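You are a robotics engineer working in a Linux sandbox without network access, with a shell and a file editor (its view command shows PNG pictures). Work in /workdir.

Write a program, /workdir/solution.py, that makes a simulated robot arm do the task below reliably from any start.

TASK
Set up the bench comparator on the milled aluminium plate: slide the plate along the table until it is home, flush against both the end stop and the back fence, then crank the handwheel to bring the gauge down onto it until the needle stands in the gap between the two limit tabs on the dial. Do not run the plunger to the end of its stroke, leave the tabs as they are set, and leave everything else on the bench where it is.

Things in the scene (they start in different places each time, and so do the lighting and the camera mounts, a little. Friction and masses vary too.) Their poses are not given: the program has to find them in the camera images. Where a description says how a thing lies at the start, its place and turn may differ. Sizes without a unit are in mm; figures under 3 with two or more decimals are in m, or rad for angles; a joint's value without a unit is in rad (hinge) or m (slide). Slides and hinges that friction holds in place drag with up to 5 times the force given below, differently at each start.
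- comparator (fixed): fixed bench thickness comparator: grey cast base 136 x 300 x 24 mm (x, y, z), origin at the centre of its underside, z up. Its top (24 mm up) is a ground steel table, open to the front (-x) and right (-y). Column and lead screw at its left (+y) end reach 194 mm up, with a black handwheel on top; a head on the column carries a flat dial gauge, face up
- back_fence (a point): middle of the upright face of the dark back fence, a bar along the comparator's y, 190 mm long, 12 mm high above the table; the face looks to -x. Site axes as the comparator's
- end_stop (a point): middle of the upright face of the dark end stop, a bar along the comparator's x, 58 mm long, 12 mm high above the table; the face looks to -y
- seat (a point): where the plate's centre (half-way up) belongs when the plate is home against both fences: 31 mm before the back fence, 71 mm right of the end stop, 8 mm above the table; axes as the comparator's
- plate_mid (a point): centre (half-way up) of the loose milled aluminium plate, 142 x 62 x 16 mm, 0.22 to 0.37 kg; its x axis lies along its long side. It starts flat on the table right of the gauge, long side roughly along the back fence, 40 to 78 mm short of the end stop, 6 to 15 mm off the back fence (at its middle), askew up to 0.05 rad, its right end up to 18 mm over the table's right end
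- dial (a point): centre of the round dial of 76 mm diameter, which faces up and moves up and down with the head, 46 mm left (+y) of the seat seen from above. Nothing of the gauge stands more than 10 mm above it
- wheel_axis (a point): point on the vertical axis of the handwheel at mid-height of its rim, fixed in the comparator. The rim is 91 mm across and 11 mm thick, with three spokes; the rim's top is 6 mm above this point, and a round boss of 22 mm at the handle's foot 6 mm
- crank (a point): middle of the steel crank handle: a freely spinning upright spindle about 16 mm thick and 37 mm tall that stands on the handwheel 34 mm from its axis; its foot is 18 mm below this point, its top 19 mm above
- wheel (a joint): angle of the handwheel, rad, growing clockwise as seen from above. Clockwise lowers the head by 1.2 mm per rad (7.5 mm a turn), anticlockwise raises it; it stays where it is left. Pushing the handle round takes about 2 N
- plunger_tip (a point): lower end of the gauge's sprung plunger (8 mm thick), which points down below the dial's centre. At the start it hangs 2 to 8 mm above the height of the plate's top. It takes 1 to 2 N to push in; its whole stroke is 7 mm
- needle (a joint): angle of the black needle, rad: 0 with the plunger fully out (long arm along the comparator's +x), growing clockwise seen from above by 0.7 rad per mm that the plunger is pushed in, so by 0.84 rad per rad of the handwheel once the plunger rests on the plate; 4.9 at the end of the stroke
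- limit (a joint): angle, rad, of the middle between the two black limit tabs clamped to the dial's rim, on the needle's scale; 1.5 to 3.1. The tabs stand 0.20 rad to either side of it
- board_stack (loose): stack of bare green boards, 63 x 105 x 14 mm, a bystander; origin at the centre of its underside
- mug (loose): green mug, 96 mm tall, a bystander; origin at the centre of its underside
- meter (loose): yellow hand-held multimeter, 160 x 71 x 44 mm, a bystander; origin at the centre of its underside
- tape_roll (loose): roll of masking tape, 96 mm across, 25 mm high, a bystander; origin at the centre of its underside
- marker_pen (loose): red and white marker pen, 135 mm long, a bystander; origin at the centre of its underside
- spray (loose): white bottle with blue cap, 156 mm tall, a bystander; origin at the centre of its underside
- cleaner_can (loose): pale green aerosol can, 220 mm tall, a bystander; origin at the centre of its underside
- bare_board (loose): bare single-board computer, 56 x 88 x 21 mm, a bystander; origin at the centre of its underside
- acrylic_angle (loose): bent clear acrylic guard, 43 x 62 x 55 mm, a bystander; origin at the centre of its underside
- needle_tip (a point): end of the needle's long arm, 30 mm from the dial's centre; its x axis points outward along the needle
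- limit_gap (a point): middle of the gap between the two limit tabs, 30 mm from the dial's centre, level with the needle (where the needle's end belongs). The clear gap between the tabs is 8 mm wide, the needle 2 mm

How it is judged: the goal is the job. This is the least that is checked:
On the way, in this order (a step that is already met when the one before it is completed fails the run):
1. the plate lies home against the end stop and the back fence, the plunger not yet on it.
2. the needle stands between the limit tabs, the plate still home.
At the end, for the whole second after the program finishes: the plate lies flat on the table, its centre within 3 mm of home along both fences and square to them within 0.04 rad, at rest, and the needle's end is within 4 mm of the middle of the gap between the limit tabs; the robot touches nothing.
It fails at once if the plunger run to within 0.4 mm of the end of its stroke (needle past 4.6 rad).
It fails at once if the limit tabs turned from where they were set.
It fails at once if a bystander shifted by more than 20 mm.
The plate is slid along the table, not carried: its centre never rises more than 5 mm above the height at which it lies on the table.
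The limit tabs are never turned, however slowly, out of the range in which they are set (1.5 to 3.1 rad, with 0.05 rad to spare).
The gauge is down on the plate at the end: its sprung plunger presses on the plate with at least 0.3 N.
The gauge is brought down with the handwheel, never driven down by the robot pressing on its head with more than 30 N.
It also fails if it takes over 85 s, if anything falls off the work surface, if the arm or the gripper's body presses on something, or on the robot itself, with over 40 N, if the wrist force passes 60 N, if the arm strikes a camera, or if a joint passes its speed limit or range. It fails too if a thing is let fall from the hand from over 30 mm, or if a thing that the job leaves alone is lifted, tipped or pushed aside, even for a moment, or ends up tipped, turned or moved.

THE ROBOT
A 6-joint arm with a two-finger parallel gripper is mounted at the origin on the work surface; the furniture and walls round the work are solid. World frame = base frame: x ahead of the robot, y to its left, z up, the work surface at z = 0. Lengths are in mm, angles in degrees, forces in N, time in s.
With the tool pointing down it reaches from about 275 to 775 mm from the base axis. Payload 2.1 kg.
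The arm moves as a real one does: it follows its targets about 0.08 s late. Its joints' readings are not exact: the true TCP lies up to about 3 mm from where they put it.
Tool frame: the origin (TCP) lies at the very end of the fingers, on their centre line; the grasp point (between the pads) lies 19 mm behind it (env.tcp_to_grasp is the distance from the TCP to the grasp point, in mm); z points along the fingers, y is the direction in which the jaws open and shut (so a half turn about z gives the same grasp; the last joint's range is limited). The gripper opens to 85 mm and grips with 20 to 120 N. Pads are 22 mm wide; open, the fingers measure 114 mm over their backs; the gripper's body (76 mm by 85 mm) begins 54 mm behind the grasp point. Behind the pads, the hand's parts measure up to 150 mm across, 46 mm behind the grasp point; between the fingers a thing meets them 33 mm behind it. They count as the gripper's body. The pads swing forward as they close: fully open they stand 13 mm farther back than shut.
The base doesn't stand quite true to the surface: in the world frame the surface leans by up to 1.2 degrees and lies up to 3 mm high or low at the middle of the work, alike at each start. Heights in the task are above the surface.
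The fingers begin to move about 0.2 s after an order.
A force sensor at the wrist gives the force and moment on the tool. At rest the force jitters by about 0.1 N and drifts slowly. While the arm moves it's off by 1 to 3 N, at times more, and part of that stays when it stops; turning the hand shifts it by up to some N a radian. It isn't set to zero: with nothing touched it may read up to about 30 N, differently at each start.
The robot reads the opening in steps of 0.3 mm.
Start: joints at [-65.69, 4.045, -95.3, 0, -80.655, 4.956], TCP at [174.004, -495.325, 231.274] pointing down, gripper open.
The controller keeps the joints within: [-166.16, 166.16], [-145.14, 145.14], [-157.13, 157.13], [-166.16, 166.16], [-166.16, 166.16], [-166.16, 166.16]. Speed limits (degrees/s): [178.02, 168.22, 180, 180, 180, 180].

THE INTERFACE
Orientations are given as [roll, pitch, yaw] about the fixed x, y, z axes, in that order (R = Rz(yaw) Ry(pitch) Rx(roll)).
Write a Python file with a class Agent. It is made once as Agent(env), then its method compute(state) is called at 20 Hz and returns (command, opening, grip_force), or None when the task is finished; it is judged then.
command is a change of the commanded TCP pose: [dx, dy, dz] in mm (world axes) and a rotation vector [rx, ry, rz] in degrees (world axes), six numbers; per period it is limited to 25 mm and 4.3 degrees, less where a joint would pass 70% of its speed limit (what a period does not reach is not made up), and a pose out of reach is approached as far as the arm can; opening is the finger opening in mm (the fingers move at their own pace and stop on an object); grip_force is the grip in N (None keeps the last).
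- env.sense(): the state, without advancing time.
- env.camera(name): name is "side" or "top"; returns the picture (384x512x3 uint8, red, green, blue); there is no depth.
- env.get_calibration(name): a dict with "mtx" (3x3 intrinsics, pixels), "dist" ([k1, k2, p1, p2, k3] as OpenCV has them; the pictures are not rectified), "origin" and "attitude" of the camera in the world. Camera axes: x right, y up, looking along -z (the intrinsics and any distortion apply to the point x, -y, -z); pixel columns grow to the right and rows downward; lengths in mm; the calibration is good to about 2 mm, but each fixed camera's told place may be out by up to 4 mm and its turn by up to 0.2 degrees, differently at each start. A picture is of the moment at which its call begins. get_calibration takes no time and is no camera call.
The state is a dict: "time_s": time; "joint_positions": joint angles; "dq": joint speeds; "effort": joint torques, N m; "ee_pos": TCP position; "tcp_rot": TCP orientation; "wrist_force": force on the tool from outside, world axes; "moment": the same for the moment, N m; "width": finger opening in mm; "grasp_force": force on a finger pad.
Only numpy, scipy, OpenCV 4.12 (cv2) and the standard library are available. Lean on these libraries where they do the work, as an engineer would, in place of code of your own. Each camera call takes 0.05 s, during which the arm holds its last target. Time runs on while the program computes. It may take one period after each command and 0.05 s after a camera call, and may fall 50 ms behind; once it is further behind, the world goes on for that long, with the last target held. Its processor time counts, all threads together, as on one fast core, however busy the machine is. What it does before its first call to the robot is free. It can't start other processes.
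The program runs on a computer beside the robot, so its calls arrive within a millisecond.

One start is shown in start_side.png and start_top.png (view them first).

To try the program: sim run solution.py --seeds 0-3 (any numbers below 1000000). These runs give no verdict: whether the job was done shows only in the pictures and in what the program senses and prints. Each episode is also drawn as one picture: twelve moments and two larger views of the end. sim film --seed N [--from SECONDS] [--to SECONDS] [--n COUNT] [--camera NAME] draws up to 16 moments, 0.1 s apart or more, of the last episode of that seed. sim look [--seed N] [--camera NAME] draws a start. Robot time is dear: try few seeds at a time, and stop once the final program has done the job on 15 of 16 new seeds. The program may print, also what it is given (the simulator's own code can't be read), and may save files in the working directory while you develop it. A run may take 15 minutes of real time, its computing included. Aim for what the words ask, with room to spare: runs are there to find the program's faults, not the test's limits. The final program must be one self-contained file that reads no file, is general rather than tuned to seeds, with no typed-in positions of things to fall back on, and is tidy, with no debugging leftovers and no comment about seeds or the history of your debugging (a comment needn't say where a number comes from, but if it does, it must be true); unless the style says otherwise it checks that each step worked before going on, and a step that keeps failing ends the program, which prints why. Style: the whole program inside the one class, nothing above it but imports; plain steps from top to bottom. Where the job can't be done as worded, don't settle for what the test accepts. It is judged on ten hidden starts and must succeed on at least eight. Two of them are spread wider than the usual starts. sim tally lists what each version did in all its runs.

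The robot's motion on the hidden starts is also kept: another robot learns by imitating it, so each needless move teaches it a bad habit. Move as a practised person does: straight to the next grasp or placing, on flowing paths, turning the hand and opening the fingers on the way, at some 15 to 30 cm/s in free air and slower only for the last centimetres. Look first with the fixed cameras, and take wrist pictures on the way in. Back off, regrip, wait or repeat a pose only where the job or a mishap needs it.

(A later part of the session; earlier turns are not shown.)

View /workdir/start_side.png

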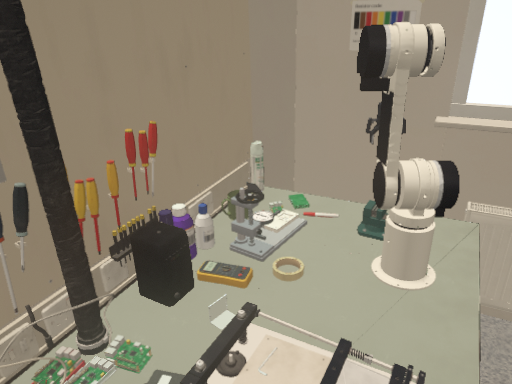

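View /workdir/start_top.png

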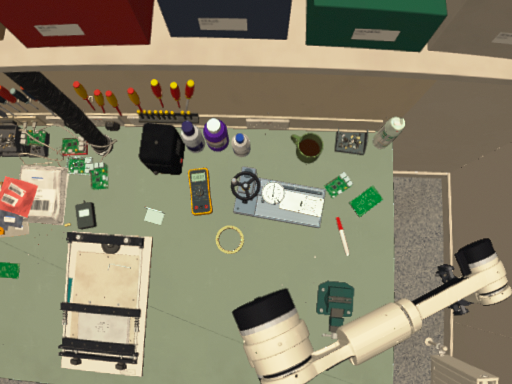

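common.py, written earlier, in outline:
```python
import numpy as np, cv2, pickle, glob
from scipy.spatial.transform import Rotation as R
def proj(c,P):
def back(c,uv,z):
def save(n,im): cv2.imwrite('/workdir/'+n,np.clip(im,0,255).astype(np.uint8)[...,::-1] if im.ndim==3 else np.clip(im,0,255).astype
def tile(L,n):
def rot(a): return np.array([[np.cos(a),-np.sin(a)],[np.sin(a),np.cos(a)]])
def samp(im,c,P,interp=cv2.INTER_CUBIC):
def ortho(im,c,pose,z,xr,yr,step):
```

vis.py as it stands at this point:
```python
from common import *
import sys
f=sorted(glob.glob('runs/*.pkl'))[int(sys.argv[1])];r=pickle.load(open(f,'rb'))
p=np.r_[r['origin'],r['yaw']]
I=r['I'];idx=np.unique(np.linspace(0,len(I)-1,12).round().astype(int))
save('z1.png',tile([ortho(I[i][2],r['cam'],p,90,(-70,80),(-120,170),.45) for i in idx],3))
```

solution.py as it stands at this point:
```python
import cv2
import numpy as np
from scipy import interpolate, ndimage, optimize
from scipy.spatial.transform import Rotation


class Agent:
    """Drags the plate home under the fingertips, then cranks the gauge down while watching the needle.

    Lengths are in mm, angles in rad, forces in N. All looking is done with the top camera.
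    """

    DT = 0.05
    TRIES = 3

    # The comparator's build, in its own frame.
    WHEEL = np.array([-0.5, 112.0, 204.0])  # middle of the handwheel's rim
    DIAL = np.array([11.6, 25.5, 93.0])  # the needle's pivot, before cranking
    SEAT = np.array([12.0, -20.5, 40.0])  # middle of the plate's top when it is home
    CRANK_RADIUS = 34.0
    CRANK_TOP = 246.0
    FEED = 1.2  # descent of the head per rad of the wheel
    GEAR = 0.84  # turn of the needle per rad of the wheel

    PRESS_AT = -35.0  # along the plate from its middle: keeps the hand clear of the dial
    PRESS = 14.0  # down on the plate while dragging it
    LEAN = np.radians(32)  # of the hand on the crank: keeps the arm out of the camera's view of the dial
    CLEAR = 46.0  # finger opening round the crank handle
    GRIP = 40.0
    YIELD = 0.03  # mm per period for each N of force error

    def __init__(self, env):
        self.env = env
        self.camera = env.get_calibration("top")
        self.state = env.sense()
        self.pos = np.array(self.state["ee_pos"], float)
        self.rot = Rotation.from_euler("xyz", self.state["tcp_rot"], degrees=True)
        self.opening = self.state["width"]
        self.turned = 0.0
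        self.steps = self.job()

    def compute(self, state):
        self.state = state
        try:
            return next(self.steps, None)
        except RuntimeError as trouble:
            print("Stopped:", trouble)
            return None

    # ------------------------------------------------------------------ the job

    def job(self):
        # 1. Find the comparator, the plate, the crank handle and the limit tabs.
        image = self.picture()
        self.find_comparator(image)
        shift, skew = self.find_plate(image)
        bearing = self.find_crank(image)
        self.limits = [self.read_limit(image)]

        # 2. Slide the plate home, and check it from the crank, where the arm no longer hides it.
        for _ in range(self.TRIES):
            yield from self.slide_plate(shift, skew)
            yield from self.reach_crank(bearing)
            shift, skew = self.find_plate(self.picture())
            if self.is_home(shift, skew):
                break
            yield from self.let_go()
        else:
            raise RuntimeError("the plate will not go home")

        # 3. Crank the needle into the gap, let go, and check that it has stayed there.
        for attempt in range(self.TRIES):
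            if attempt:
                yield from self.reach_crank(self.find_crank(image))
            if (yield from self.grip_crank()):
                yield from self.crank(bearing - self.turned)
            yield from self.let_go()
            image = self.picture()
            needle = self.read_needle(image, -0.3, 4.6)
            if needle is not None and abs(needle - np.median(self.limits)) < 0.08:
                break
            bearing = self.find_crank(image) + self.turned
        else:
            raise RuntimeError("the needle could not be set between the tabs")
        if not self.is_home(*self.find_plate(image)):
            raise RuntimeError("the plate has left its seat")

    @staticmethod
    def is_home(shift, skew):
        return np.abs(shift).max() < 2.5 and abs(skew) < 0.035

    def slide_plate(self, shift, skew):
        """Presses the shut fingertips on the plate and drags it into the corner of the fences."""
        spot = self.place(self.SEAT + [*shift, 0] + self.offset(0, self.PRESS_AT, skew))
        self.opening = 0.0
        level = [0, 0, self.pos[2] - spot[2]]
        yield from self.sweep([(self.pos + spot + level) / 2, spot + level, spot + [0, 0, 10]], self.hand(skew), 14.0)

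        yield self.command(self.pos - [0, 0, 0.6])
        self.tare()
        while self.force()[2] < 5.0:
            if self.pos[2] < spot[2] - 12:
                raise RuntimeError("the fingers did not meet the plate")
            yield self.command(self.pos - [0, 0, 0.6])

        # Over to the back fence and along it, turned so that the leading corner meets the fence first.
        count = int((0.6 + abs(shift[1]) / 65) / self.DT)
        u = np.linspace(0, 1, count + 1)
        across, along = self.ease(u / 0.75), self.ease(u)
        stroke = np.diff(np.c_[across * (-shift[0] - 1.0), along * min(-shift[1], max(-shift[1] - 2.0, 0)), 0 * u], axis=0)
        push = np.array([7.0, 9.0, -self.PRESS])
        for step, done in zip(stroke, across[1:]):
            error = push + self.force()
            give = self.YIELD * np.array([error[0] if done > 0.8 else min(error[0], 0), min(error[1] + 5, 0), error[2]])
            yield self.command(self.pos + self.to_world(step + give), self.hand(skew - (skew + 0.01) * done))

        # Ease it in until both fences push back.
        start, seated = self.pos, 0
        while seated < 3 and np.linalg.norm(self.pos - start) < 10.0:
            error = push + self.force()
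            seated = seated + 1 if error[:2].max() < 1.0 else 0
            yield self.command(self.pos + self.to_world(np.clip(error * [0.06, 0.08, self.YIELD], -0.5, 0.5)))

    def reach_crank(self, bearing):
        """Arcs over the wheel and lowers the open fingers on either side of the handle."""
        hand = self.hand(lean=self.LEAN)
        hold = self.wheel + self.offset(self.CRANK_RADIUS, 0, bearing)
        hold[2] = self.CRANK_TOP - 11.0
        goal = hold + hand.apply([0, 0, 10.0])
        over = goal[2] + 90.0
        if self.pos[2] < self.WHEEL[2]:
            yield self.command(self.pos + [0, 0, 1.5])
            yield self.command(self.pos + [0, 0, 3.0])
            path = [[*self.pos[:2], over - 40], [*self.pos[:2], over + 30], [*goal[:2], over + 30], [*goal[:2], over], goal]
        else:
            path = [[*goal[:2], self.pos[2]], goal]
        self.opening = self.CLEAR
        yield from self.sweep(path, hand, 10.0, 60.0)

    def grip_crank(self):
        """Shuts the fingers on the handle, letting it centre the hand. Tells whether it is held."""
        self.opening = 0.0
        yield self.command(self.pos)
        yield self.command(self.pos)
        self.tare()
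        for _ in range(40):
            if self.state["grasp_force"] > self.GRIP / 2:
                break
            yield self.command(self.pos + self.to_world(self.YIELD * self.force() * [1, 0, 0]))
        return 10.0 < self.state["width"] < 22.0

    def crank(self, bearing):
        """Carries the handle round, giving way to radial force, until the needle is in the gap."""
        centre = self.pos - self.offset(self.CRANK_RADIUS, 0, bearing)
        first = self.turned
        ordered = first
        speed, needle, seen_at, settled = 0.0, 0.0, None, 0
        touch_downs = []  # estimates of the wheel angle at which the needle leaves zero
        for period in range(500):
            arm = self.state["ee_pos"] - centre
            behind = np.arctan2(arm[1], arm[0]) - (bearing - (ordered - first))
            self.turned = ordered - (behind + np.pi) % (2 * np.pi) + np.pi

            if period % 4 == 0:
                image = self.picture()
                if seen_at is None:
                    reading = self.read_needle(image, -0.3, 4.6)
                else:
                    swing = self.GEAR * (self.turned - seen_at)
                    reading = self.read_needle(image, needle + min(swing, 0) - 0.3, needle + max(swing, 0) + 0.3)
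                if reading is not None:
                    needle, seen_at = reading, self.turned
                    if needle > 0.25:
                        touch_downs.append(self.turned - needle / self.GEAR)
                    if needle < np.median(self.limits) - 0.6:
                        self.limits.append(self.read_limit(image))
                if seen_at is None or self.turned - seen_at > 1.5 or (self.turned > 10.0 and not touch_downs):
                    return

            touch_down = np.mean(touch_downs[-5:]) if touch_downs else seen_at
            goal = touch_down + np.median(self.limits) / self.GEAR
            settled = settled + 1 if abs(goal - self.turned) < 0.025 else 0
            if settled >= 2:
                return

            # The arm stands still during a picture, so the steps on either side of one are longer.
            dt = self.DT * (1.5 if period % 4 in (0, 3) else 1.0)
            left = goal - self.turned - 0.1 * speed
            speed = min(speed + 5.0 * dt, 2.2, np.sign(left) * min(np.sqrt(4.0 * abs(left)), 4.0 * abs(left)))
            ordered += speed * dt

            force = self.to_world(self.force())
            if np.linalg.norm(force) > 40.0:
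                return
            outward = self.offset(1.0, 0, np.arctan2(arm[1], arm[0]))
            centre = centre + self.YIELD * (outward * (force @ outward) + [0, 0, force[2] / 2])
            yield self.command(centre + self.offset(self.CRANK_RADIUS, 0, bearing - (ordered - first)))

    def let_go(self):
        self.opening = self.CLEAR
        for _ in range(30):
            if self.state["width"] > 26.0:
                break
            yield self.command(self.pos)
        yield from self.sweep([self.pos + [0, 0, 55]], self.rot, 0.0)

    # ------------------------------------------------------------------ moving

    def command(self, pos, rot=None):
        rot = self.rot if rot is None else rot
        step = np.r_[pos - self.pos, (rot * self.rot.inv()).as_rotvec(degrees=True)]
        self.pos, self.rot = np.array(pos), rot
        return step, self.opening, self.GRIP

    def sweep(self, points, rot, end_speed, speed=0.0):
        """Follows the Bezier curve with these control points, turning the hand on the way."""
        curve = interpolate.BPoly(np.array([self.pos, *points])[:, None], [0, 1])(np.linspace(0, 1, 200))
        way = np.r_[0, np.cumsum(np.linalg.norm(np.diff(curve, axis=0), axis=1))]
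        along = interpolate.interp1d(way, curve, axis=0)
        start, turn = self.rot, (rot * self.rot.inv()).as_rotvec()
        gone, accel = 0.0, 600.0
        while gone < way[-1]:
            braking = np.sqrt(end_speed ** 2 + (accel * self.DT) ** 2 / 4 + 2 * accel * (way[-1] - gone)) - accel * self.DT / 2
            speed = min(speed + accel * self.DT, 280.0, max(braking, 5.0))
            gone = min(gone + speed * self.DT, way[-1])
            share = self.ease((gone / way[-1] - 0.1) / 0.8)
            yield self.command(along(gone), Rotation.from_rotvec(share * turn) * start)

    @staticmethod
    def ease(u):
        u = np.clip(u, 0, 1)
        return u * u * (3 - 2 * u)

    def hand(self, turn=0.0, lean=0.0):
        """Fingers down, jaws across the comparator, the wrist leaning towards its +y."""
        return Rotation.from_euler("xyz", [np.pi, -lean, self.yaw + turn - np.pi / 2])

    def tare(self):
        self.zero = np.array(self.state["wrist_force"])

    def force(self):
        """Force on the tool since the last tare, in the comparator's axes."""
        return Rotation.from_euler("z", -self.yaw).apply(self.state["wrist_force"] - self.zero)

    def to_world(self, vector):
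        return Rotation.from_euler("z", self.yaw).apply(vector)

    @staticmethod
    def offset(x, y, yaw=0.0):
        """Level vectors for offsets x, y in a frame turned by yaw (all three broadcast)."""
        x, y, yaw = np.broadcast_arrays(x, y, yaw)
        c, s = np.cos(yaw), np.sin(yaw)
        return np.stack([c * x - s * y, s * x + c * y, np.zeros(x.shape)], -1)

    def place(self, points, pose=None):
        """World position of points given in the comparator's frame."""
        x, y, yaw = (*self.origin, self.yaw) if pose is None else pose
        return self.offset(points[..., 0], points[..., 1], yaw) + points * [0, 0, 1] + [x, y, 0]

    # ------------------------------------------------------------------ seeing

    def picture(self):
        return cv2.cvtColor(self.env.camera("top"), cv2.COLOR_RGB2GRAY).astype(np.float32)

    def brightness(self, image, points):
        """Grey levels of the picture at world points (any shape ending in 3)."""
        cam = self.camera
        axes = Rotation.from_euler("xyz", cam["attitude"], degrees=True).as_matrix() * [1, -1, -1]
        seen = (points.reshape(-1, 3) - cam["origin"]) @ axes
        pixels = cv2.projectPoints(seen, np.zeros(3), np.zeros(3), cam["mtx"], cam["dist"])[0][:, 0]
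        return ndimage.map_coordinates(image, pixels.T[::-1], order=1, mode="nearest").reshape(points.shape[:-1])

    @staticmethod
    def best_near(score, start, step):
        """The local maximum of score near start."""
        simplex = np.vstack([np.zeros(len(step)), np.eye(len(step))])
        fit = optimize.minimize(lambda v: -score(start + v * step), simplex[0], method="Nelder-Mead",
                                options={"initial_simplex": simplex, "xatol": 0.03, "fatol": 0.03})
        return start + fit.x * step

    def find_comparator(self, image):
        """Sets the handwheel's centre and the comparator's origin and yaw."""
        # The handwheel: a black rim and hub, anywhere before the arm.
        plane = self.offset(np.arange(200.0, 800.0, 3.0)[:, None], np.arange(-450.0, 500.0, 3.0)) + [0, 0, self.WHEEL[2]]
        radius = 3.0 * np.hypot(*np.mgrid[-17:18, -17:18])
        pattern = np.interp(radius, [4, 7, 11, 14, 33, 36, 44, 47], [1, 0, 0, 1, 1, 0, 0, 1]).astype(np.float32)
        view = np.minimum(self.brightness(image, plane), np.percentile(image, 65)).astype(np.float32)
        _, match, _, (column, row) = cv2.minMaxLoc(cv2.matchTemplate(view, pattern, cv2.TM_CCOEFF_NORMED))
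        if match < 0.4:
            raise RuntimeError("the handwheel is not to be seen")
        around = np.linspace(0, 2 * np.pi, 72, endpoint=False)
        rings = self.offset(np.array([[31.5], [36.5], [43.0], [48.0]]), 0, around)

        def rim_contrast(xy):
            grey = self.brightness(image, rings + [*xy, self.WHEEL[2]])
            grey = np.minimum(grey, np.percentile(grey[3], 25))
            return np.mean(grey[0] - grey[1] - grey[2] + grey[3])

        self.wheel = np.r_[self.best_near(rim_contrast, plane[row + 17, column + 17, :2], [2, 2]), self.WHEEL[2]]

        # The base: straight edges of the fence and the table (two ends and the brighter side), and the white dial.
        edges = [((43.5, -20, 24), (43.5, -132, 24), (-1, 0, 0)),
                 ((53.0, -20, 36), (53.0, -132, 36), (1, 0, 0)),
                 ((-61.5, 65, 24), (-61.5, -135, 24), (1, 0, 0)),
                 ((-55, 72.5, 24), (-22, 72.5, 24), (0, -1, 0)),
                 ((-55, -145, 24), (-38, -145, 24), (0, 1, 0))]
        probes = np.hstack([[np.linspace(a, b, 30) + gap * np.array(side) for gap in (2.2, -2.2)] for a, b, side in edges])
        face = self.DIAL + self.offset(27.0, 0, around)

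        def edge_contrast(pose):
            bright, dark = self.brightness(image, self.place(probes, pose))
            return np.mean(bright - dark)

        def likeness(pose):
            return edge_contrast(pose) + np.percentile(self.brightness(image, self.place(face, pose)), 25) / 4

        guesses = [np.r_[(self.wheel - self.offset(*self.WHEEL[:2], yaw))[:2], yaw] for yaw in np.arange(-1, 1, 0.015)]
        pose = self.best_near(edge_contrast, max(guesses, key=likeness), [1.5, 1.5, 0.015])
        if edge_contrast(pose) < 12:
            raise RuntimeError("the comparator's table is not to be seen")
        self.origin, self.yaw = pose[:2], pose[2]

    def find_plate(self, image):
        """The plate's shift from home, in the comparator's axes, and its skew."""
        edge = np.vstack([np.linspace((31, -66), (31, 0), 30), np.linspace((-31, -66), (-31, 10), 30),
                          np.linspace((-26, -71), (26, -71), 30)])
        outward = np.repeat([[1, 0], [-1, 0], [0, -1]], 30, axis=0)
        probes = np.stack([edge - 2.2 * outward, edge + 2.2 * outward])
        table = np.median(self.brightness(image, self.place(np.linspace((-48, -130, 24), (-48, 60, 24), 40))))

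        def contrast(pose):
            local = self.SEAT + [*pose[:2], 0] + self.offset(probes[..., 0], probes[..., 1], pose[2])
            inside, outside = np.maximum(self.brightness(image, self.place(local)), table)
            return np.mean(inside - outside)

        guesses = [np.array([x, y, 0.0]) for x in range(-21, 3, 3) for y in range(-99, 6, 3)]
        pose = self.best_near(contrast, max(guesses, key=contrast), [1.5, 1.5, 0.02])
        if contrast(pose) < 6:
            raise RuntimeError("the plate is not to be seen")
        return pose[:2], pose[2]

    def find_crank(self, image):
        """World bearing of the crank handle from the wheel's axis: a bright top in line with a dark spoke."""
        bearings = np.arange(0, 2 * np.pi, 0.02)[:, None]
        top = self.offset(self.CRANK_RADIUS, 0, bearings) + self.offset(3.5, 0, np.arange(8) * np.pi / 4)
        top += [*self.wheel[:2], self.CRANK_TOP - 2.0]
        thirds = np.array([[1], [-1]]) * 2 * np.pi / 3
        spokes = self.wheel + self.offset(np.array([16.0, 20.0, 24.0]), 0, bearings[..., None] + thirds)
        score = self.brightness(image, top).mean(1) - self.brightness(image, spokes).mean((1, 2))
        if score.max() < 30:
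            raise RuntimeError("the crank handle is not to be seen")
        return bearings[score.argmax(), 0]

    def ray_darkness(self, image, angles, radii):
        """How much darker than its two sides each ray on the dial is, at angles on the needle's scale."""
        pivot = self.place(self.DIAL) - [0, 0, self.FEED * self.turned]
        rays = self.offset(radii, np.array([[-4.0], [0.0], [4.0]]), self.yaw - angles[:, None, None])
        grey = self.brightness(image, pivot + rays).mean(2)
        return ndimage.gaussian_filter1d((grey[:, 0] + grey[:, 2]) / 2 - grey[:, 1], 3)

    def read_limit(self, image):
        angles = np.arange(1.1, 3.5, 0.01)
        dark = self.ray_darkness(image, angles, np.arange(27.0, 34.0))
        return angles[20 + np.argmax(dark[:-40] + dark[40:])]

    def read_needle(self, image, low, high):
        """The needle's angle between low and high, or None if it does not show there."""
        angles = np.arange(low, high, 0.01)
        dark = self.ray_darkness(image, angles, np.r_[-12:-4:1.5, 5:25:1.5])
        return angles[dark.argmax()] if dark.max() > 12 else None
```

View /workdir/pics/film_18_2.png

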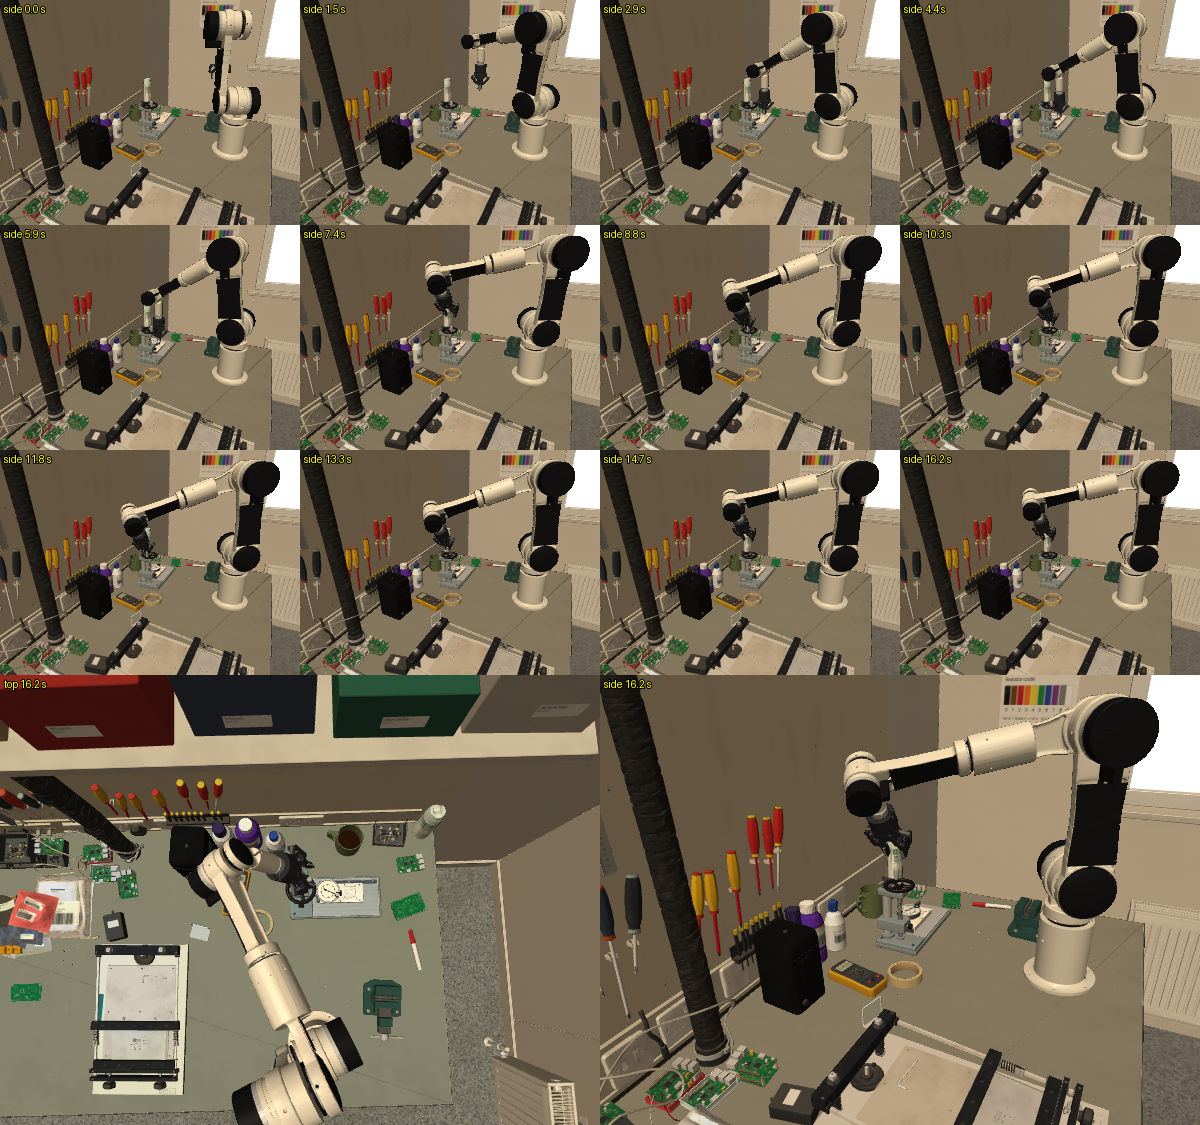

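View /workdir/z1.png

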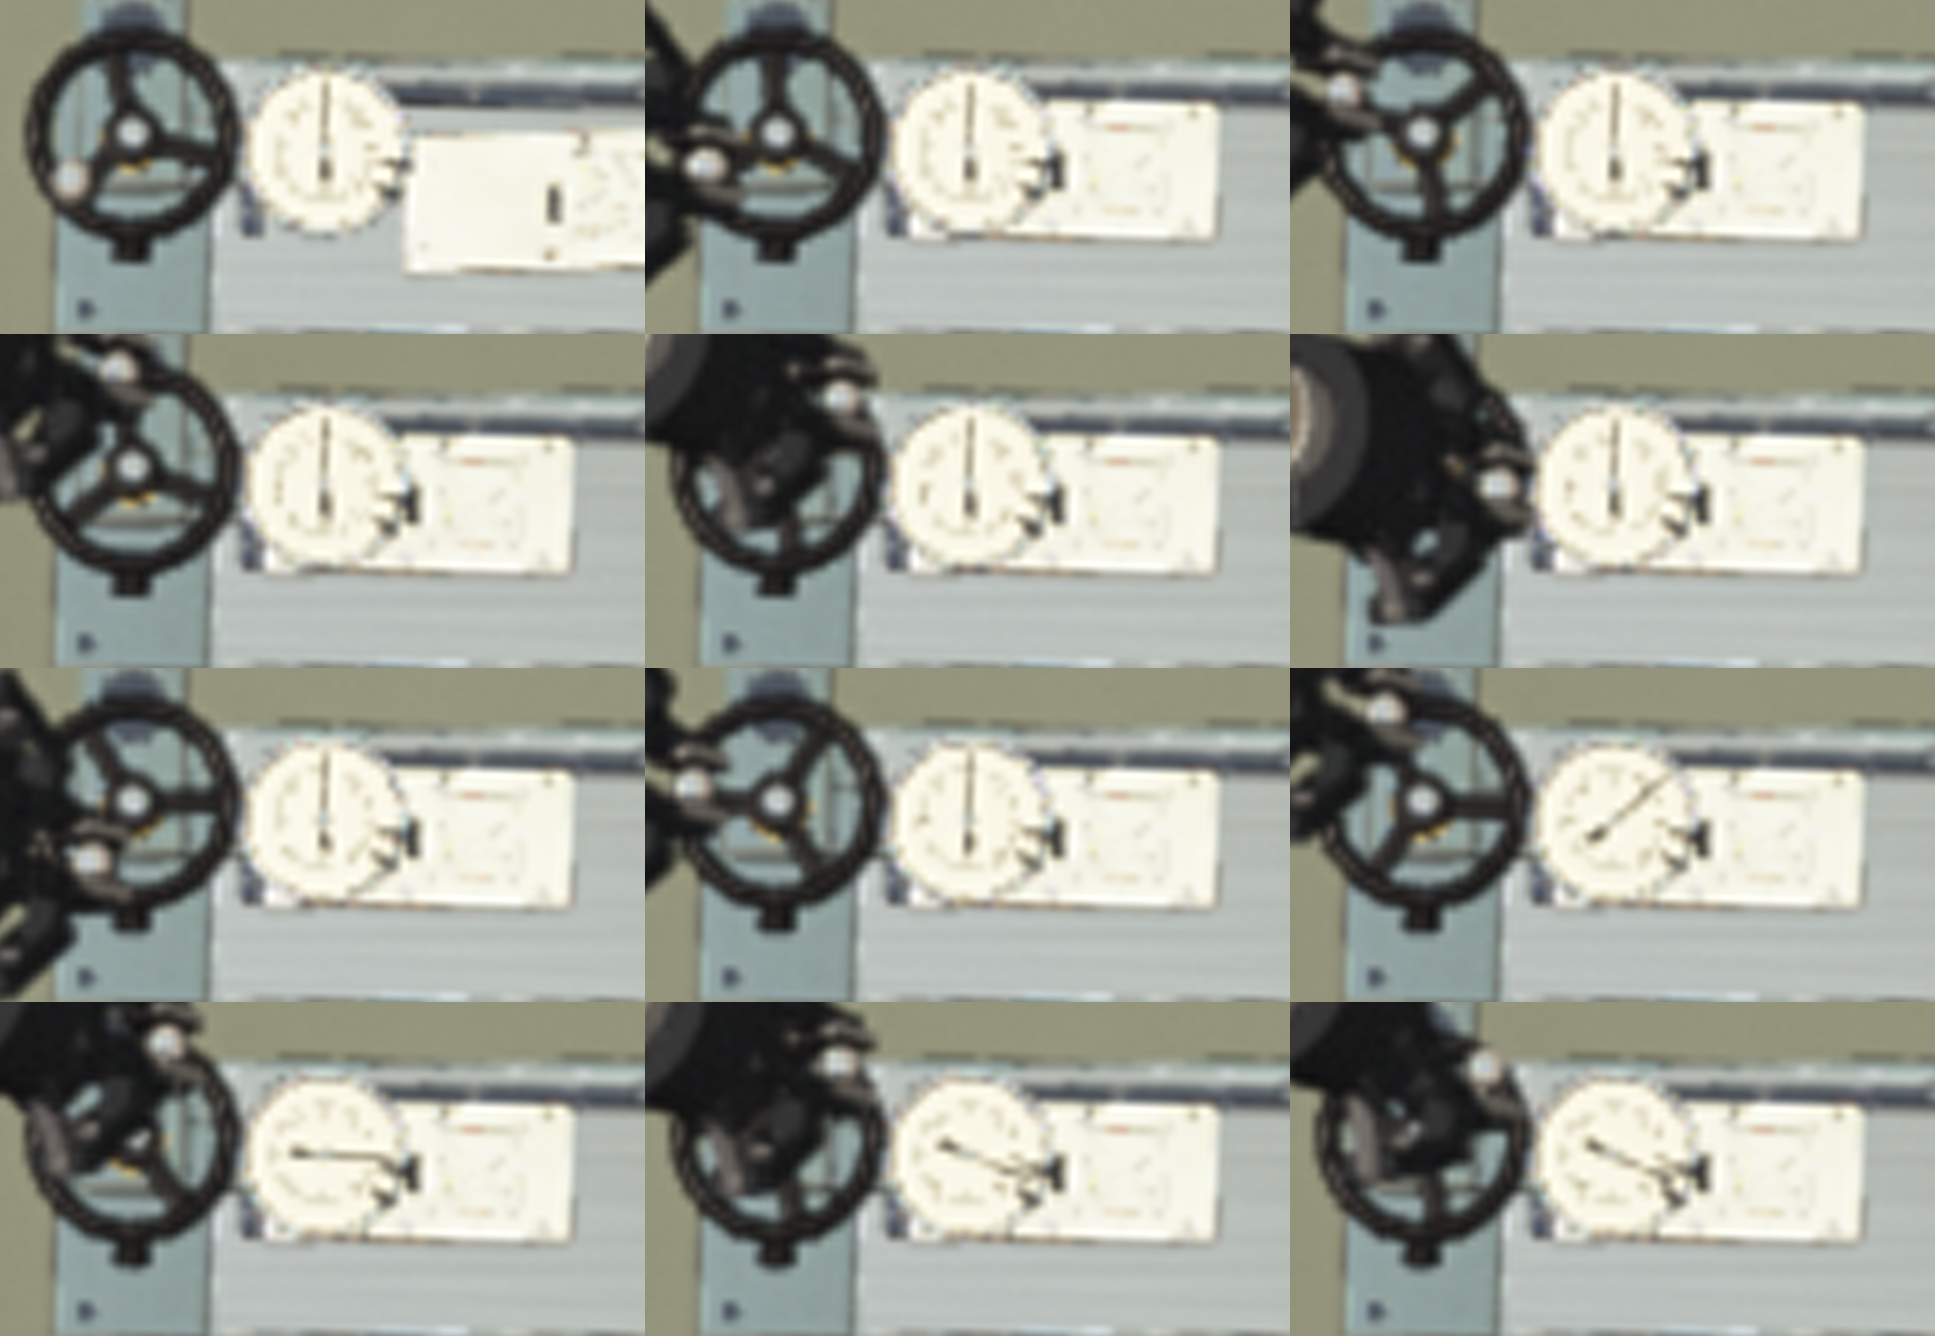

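```bash
cd /workdir; python3 - <<'E'
s=open('solution.py').read()
def rep(a,b,new):
    global s
    i=s.index(a);j=s.index(b,i);s=s[:i]+new+s[j:]
rep('    def job(self):','    def reach_crank','''    def job(self):
        # 1. Find the comparator, the plate, the crank handle and the limit tabs.
        image = self.picture()
        self.find_comparator(image)
        self.find_pivot(image)
        shift, skew = self.find_plate(image)
        self.bearing = self.find_crank(image, 0.0, np.pi)
        self.limits = [self.read_limit(image)]

        # 2. Slide the plate home, and check it from the crank, where the arm no longer hides it.
        for _ in range(self.TRIES):
            yield from self.slide_plate(shift, skew)
            yield from self.reach_crank()
            shift, skew = self.find_plate(self.picture())
            if self.is_home(shift, skew):
                break
            yield from self.let_go()
        else:
            raise RuntimeError("the plate will not go home")

        # 3. Crank the needle into the gap, let go, and check that it has stayed there.
        for attempt in range(self.TRIES):
            if attempt:
                yield from self.reach_crank()
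            trouble = yield from self.grip_crank()
            if not trouble:
                trouble = yield from self.crank()
            yield from self.let_go()
            image = self.picture()
            needle = self.read_needle(image, -0.3, 4.6)
            if needle is not None and abs(needle - np.median(self.limits)) < 0.08:
                break
            print("Needle not set:", trouble or "it is off the gap after letting go")
        else:
            raise RuntimeError("the needle could not be set between the tabs")
        if not self.is_home(*self.find_plate(image)):
            raise RuntimeError("the plate has left its seat")

    @staticmethod
    def is_home(shift, skew):
        """Home as far as the camera can tell: a pixel is about 3 mm."""
        return np.abs(shift).max() < 3.0 and abs(skew) < 0.045

    def slide_plate(self, shift, skew):
        """Presses the shut fingertips on the plate and drags it into the corner of the fences."""
        spot = self.place(self.SEAT + [*shift, 0] + self.offset(0, self.PRESS_AT, skew))
        self.opening = 0.0
        level = [0, 0, self.pos[2] - spot[2]]
        yield from self.sweep([(self.pos + spot + level) / 2, spot + level, spot + [0, 0, 9]], self.hand(skew), 14.0)

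        # Feel for the plate's top.
        yield self.command(self.pos - [0, 0, 0.6])
        self.tare()
        while self.force()[2] < 5.0:
            if self.pos[2] < spot[2] - 12:
                raise RuntimeError("the fingers did not meet the plate")
            yield self.command(self.pos - [0, 0, 0.6])
        self.tare_height = None

        # Over to the back fence and along it, turned so that the leading corner meets the fence first.
        start = self.state["ee_pos"]
        u = np.linspace(0, 1, int((0.5 + abs(shift[1]) / 65) / self.DT))
        across, along = self.ease(u / 0.7), 0.8 * self.ease(u) + 0.2 * u
        drag = []
        for step, done in zip(np.diff(np.c_[across, along] * np.maximum(-shift, 0), axis=0), across[1:]):
            force = self.force()
            if done < 0.8:
                drag.append(-force[1])
            to_fence = self.FENCE_PUSH + force[0]
            give = [to_fence if done > 0.8 else min(to_fence, 0), min(20.0 + force[1], 0), force[2] - self.PRESS]
            yield self.command(self.pos + self.to_world(np.r_[step, 0] + self.YIELD * give),
                               self.hand(skew - (skew + 0.015) * done))

        # On until the end stop pushes back, well above the sliding drag, or the fingertips slip on the plate.
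        stop_push = 1.5 * max(np.median(drag), 2.5) + 5.5
        for _ in range(40):
            force = self.force()
            error = np.array([self.FENCE_PUSH, stop_push + 3.0, -self.PRESS]) + force
            beyond = self.to_comparator(self.state["ee_pos"] - start)[:2] + shift
            if (-force[1] > stop_push or beyond[1] > 5.0) and (error[0] < 2.5 or beyond[0] > 5.0):
                break
            yield self.command(self.pos + self.to_world(self.YIELD * error * [1, 2.5, 1]))

''')
s=s.replace('        self.tare_height = None\n','        yield self.command(self.pos + [0, 0, 0.5])\n')
s=s.replace("def reach_crank(self, bearing):","def reach_crank(self):").replace("hold = self.wheel + self.offset(self.CRANK_RADIUS, 0, bearing)","hold = self.wheel + self.offset(self.CRANK_RADIUS, 0, self.bearing)").replace("hand.apply([0, 0, 10.0])","hand.apply([0, 0, 12.0])").replace("self.CRANK_TOP - 11.0","self.CRANK_TOP - 10.0")
rep('    def grip_crank','    def let_go','''    def grip_crank(self):
        """Shuts the fingers on the handle. Returns what went wrong, if anything."""
        self.opening = 0.0
        yield self.command(self.pos)
        yield self.command(self.pos)
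        self.tare()
        for _ in range(30):
            if self.state["width"] < 20.0 and self.state["grasp_force"] > self.GRIP / 2:
                break
            yield self.command(self.pos + self.to_world(self.YIELD * self.force() * [1, 0, 0]))
        return None if 10.0 < self.state["width"] < 20.0 else "the fingers missed the handle"

    def crank(self):
        """Carries the handle round until the needle is in the gap. Returns what went wrong, if anything."""
        image = self.picture()
        needle, seen_at = self.read_needle(image, -0.3, 4.6), self.turned
        if needle is None:
            return "the needle is not to be seen"
        self.bearing = self.find_crank(image, self.bearing, 0.5)  # the fingers turn the wheel a little as they shut
        centre = self.pos - self.offset(self.CRANK_RADIUS, 0, self.bearing)
        ordered = self.bearing
        speed = pending = 0.0  # pending: the turn that is ordered and that the lagging arm has yet to make
        touch_downs = []  # estimates of the wheel's turn at which the needle leaves zero

        for period in range(1, 400):
            x, y, _ = self.state["ee_pos"] - centre
            advance = (self.bearing - np.arctan2(y, x) + np.pi) % (2 * np.pi) - np.pi
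            self.bearing -= advance
            self.turned += advance

            if period % 4 == 0:
                image = self.picture()
                swing = self.GEAR * (self.turned - seen_at)
                reading = self.read_needle(image, needle + min(swing, 0) - 0.3, needle + max(swing, 0) + 0.3)
                if reading is not None:
                    needle, seen_at = reading, self.turned
                    if needle > 0.25:
                        touch_downs.append(self.turned - needle / self.GEAR)
                    if needle < np.median(self.limits) - 0.6:
                        self.limits.append(self.read_limit(image))
            if abs(self.turned - seen_at) > 1.4:
                return "the needle is lost from sight"
            if self.turned > 11.0 and needle < 0.25:
                return "the needle does not move"
            force = self.to_world(self.force())
            if np.linalg.norm(force) > 40.0:
                return "the wheel binds"

            touch_down = np.mean(touch_downs[-4:]) if touch_downs else seen_at - needle / self.GEAR
            left = touch_down + np.median(self.limits) / self.GEAR - self.turned
            if abs(left) < 0.025 and abs(pending) < 0.025:
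                return None

            # The arm gets no order during a picture, so the steps on either side of one are longer.
            dt = self.DT * (1.5 if period % 4 in (0, 3) else 1.0)
            outward = self.offset(1.0, 0, self.bearing)
            strain = force @ outward
            left -= pending
            wanted = np.sign(left) * min(np.interp(abs(strain), [10, 25], [2.2, 0.5]), np.sqrt(5 * abs(left)), 7 * abs(left))
            speed = np.clip(wanted, min(speed, 0) - 5.0 * dt, max(speed, 0) + 5.0 * dt)
            ordered -= speed * dt
            pending = (pending + speed * dt) * np.exp(-dt / self.LAG)

            # The circle's centre gives way to radial and vertical force.
            centre = centre + self.YIELD * (outward * strain + [0, 0, force[2]])
            yield self.command(centre + self.offset(self.CRANK_RADIUS, 0, ordered))
        return "the needle does not settle"

''')
s=s.replace("    YIELD = 0.03  # mm per period for each N of force error\n","    YIELD = np.array([0.03, 0.03, 0.017])  # mm per period for each N of force error\n    LAG = 0.15  # s, of the hand behind its orders\n")
s=s.replace("    LEAN =","    FENCE_PUSH = 7.0\n    LEAN =")
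s=s.replace('''        return Rotation.from_euler("z", -self.yaw).apply(self.state["wrist_force"] - self.zero)
''','''        return self.to_comparator(self.state["wrist_force"] - self.zero)

    def to_comparator(self, vector):
        return Rotation.from_euler("z", -self.yaw).apply(vector)
''')
s=s.replace('''    def find_crank(self, image):
        """World bearing of the crank handle from the wheel's axis: a bright top in line with a dark spoke."""
        bearings = np.arange(0, 2 * np.pi, 0.02)[:, None]''','''    def find_crank(self, image, near, within):
        """World bearing of the handle from the wheel's axis: a bright top, a third of a turn from two dark spokes."""
        bearings = np.arange(near - within, near + within, 0.02)[:, None]''')
s=s.replace('''    def ray_darkness''','''    def find_pivot(self, image):
        """Sets the needle's pivot: along x from the edge of the white face, along y from the needle at zero."""
        slips = np.arange(-3.0, 3.01, 0.1)
        arcs = self.offset(np.array([[32.0], [36.0]]), 0, np.r_[-0.5:0.5:20j, 2.6:3.6:20j])
        grey = self.brightness(image, self.place(self.DIAL + arcs + self.offset(slips[:, None, None], 0))).mean(2)
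        x = slips[ndimage.gaussian_filter1d(grey[:, 0] - grey[:, 1], 5).argmax()]
        line = self.offset(np.r_[-12:-4:1.5, 5:28:1.5], slips[:, None])
        y = slips[ndimage.gaussian_filter1d(self.brightness(image, self.place(self.DIAL + line)).mean(1), 5).argmin()]
        self.pivot = self.place(self.DIAL + [x, y, 0])

    def ray_darkness''').replace("pivot = self.place(self.DIAL) - [0","pivot = self.pivot - [0")
open('solution.py','w').write(s)
E
cat > t2.py <<'E'
from common import *
from solution import Agent
np.set_printoptions(precision=2,suppress=True,linewidth=200)
for d in D:
    a=Agent.__new__(Agent);a.camera=d['top'][0];a.turned=0
    im=cv2.cvtColor(d['top'][1][0],cv2.COLOR_RGB2GRAY).astype(np.float32)
    a.find_comparator(im);a.find_pivot(im)
    print(a.to_comparator(a.pivot-a.place(a.DIAL)),'%.2f %.2f'%(a.read_needle(im,-.3,4.6),a.read_limit(im)))
E
python3 t2.py
cat > summ.py <<'E'
from common import *
import sys
np.set_printoptions(precision=1,suppress=True,linewidth=200)
n=int(sys.argv[1]);T=[]
for f in sorted(glob.glob('runs/*.pkl'))[-n:]:
    r=pickle.load(open(f,'rb'));Rm=R.from_euler('z',-r['yaw']);o=np.r_[r['origin'],0];L=r['L']
    F=lambda ph:np.array([Rm.apply(l['wrist_force']-l['zero']) for l in L if l['ph']==ph])
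    X=lambda ph:np.array([Rm.apply(l['ee_pos']-o) for l in L if l['ph']==ph])
    f_=F('slide_plate')[1:];x=X('slide_plate')[1:];k=np.argmax(f_[:,2]>5);pl=[e[2] for e in r['E'] if e[1]=='plate']
    c=X('crank');A=np.c_[2*c[:,:2],np.ones(len(c))];q=np.linalg.lstsq(A,(c[:,:2]**2).sum(1),rcond=None)[0]
    cr=[e[2] for e in r['E'] if e[1]=='crank']
    print(r['origin'].round(),'z%.1f'%x[k,2],'drag %.1f'%np.median(-f_[k+3:k+15,1]),'endF',f_[-1],'maxF',abs(f_).max(0),'beyond',(x[-1]-x[k])[:2]+pl[0][0],'home',pl[-1][0],'%.3f'%pl[-1][1],'| ctr',q[:2]-[-.5,105.6],'dB %.2f'%(cr[1]-cr[0]),'crF %.0f'%np.linalg.norm(F('crank'),axis=1).max(),'T %.1f'%L[-1]['time_s'])
    print('     w0',np.round([e[3]-e[2]/.84 for e in r['E'] if e[1]=='needle' and e[2] and e[2]>.25],2).tolist(),'lim %.2f nd %.2f'%(np.median(r['limits']),[e[2] for e in r['E'] if e[1]=='needle'][-1] or -9))
    p=np.r_[r['origin'],r['yaw']]
    T.append(ortho(r['I'][-1][2],r['cam'],p,85,(-40,60),(-105,75),.38))
save('z1.png',tile(T,min(4,n)))
E
cat solution.py dbg_tail.py > dbg.py; sim run dbg.py --seeds 0-3; python3 summ.py 4
```

View /workdir/z1.png

```text
[0.5 0.3 0. ] 0.00 1.54
[-0.8 -0.6  0. ] -0.04 2.48
[ 0.3 -1.2  0. ] 0.01 1.96
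[-0.9  0.5  0. ] 0.01 2.50
[-0.5 -0.3  0. ] -0.02 2.36
[0.  0.5 0. ] -0.01 1.64
[-0.7 -0.2  0. ] -0.03 1.70
[-0.7  0.3  0. ] 0.01 2.22
[-0.   0.5  0. ] -0.03 2.17
[-0.7  0.1  0. ] -0.01 2.45
[-0.1  0.4  0. ] -0.03 2.00
[-1.4 -0.4  0. ] 0.00 2.47
[-0.8 -0.2  0. ] 0.00 2.87
[-1.2 -0.5  0. ] -0.01 3.07
[-0.5  0.3  0. ] 0.01 2.40
[-0.8 -0.1  0. ] -0.02 3.05
seed 0: ran (14.67 s, 0.12 s of it while the program computed)
  peaks (forces smoothed over 0.04 s; joint_speed as a share of its limit): {'wrist_N': 24.34, 'joint_speed': 0.32}
  printed:
    456_-140 yaw -0.12 [[-8.953, -63.105, 0.042], [-0.412, -0.18, 0.013], [-0.431, -0.192, 0.014]] limit 2.480 sd 0.005 needle [np.float64(2.4700000000000024)] turned 8.96
seed 1: ran (14.46 s, 0.11 s of it while the program computed)
  peaks (forces smoothed over 0.04 s; joint_speed as a share of its limit): {'wrist_N': 22.23, 'joint_speed': 0.24}
  printed:
    476_62 yaw 0.20 [[-11.343, -61.178, -0.009], [0.565, -0.442, -0.007], [0.455, -0.48, -0.003]] limit 1.540 sd 0.006 needle [np.float64(1.5400000000000016)] turned 6.31
seed 2: ran (15.54 s, 0.09 s of it while the program computed)
  peaks (forces smoothed over 0.04 s; joint_speed as a share of its limit): {'wrist_N': 24.32, 'joint_speed': 0.28}
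  printed:
    462_-71 yaw 0.00 [[-14.17, -66.339, 0.032], [0.36, -2.034, -0.03], [0.289, -2.081, -0.029]] limit 1.950 sd 0.006 needle [np.float64(1.960000000000002)] turned 9.26
seed 3: ran (13.16 s, 0.11 s of it while the program computed)
  peaks (forces smoothed over 0.04 s; joint_speed as a share of its limit): {'wrist_N': 24.79, 'joint_speed': 0.29}
  printed:
    432_48 yaw 0.06 [[-7.874, -48.406, 0.006], [-0.226, -0.099, 0.002], [-0.241, -0.109, 0.003]] limit 1.640 sd 0.005 needle [np.float64(1.5800000000000016)] turned 4.92
seed 0 drawn, picture: /workdir/pics/film_22_0.png
seed 1 drawn, picture: /workdir/pics/film_22_1.png
seed 2 drawn, picture: /workdir/pics/film_22_2.png
seed 3 drawn, picture: /workdir/pics/film_22_3.png
4 run
[432.  48.] z41.8 drag 2.8 endF [-8.5 -4.8 16.8] maxF [ 9.8  6.6 26.8] beyond [ 0.4 -0. ] home [-0.2 -0.1] 0.003 | ctr [1.5 1. ] dB 0.02 crF 10 T 11.8
     w0 [2.93, 2.96, 2.96, 2.95, 3.0, 3.04, 3.04] lim 1.64 nd 1.58
[476.  62.] z42.3 drag 2.1 endF [ -3.9 -10.7  13.3] maxF [ 8.3 10.7 23.1] beyond [2.  2.9] home [ 0.5 -0.5] -0.003 | ctr [ 1.9 -0.1] dB -0.02 crF 9 T 13.1
     w0 [4.45, 4.52, 4.5, 4.49, 4.49, 4.48] lim 1.54 nd 1.54
[ 456. -140.] z43.2 drag 3.1 endF [-7.  -5.6 13.7] maxF [10.9  7.  21.1] beyond [-0.8  1.1] home [-0.4 -0.2] 0.014 | ctr [-3.9  1.1] dB -0.12 crF 13 T 13.3
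     w0 [6.0, 6.02, 6.08, 6.08, 6.04, 6.0, 6.02, 6.03, 6.01] lim 2.48 nd 2.47
[462. -71.] z42.8 drag 2.4 endF [-4.  -9.6 11.1] maxF [12.1  9.6 21.1] beyond [1.2 2.6] home [ 0.3 -2.1] -0.029 | ctr [-4.1 -4.3] dB -0.18 crF 12 T 14.1
     w0 [6.87, 6.93, 6.96, 7.0, 6.93, 6.94, 6.92, 6.92] lim 1.95 nd 1.96
```

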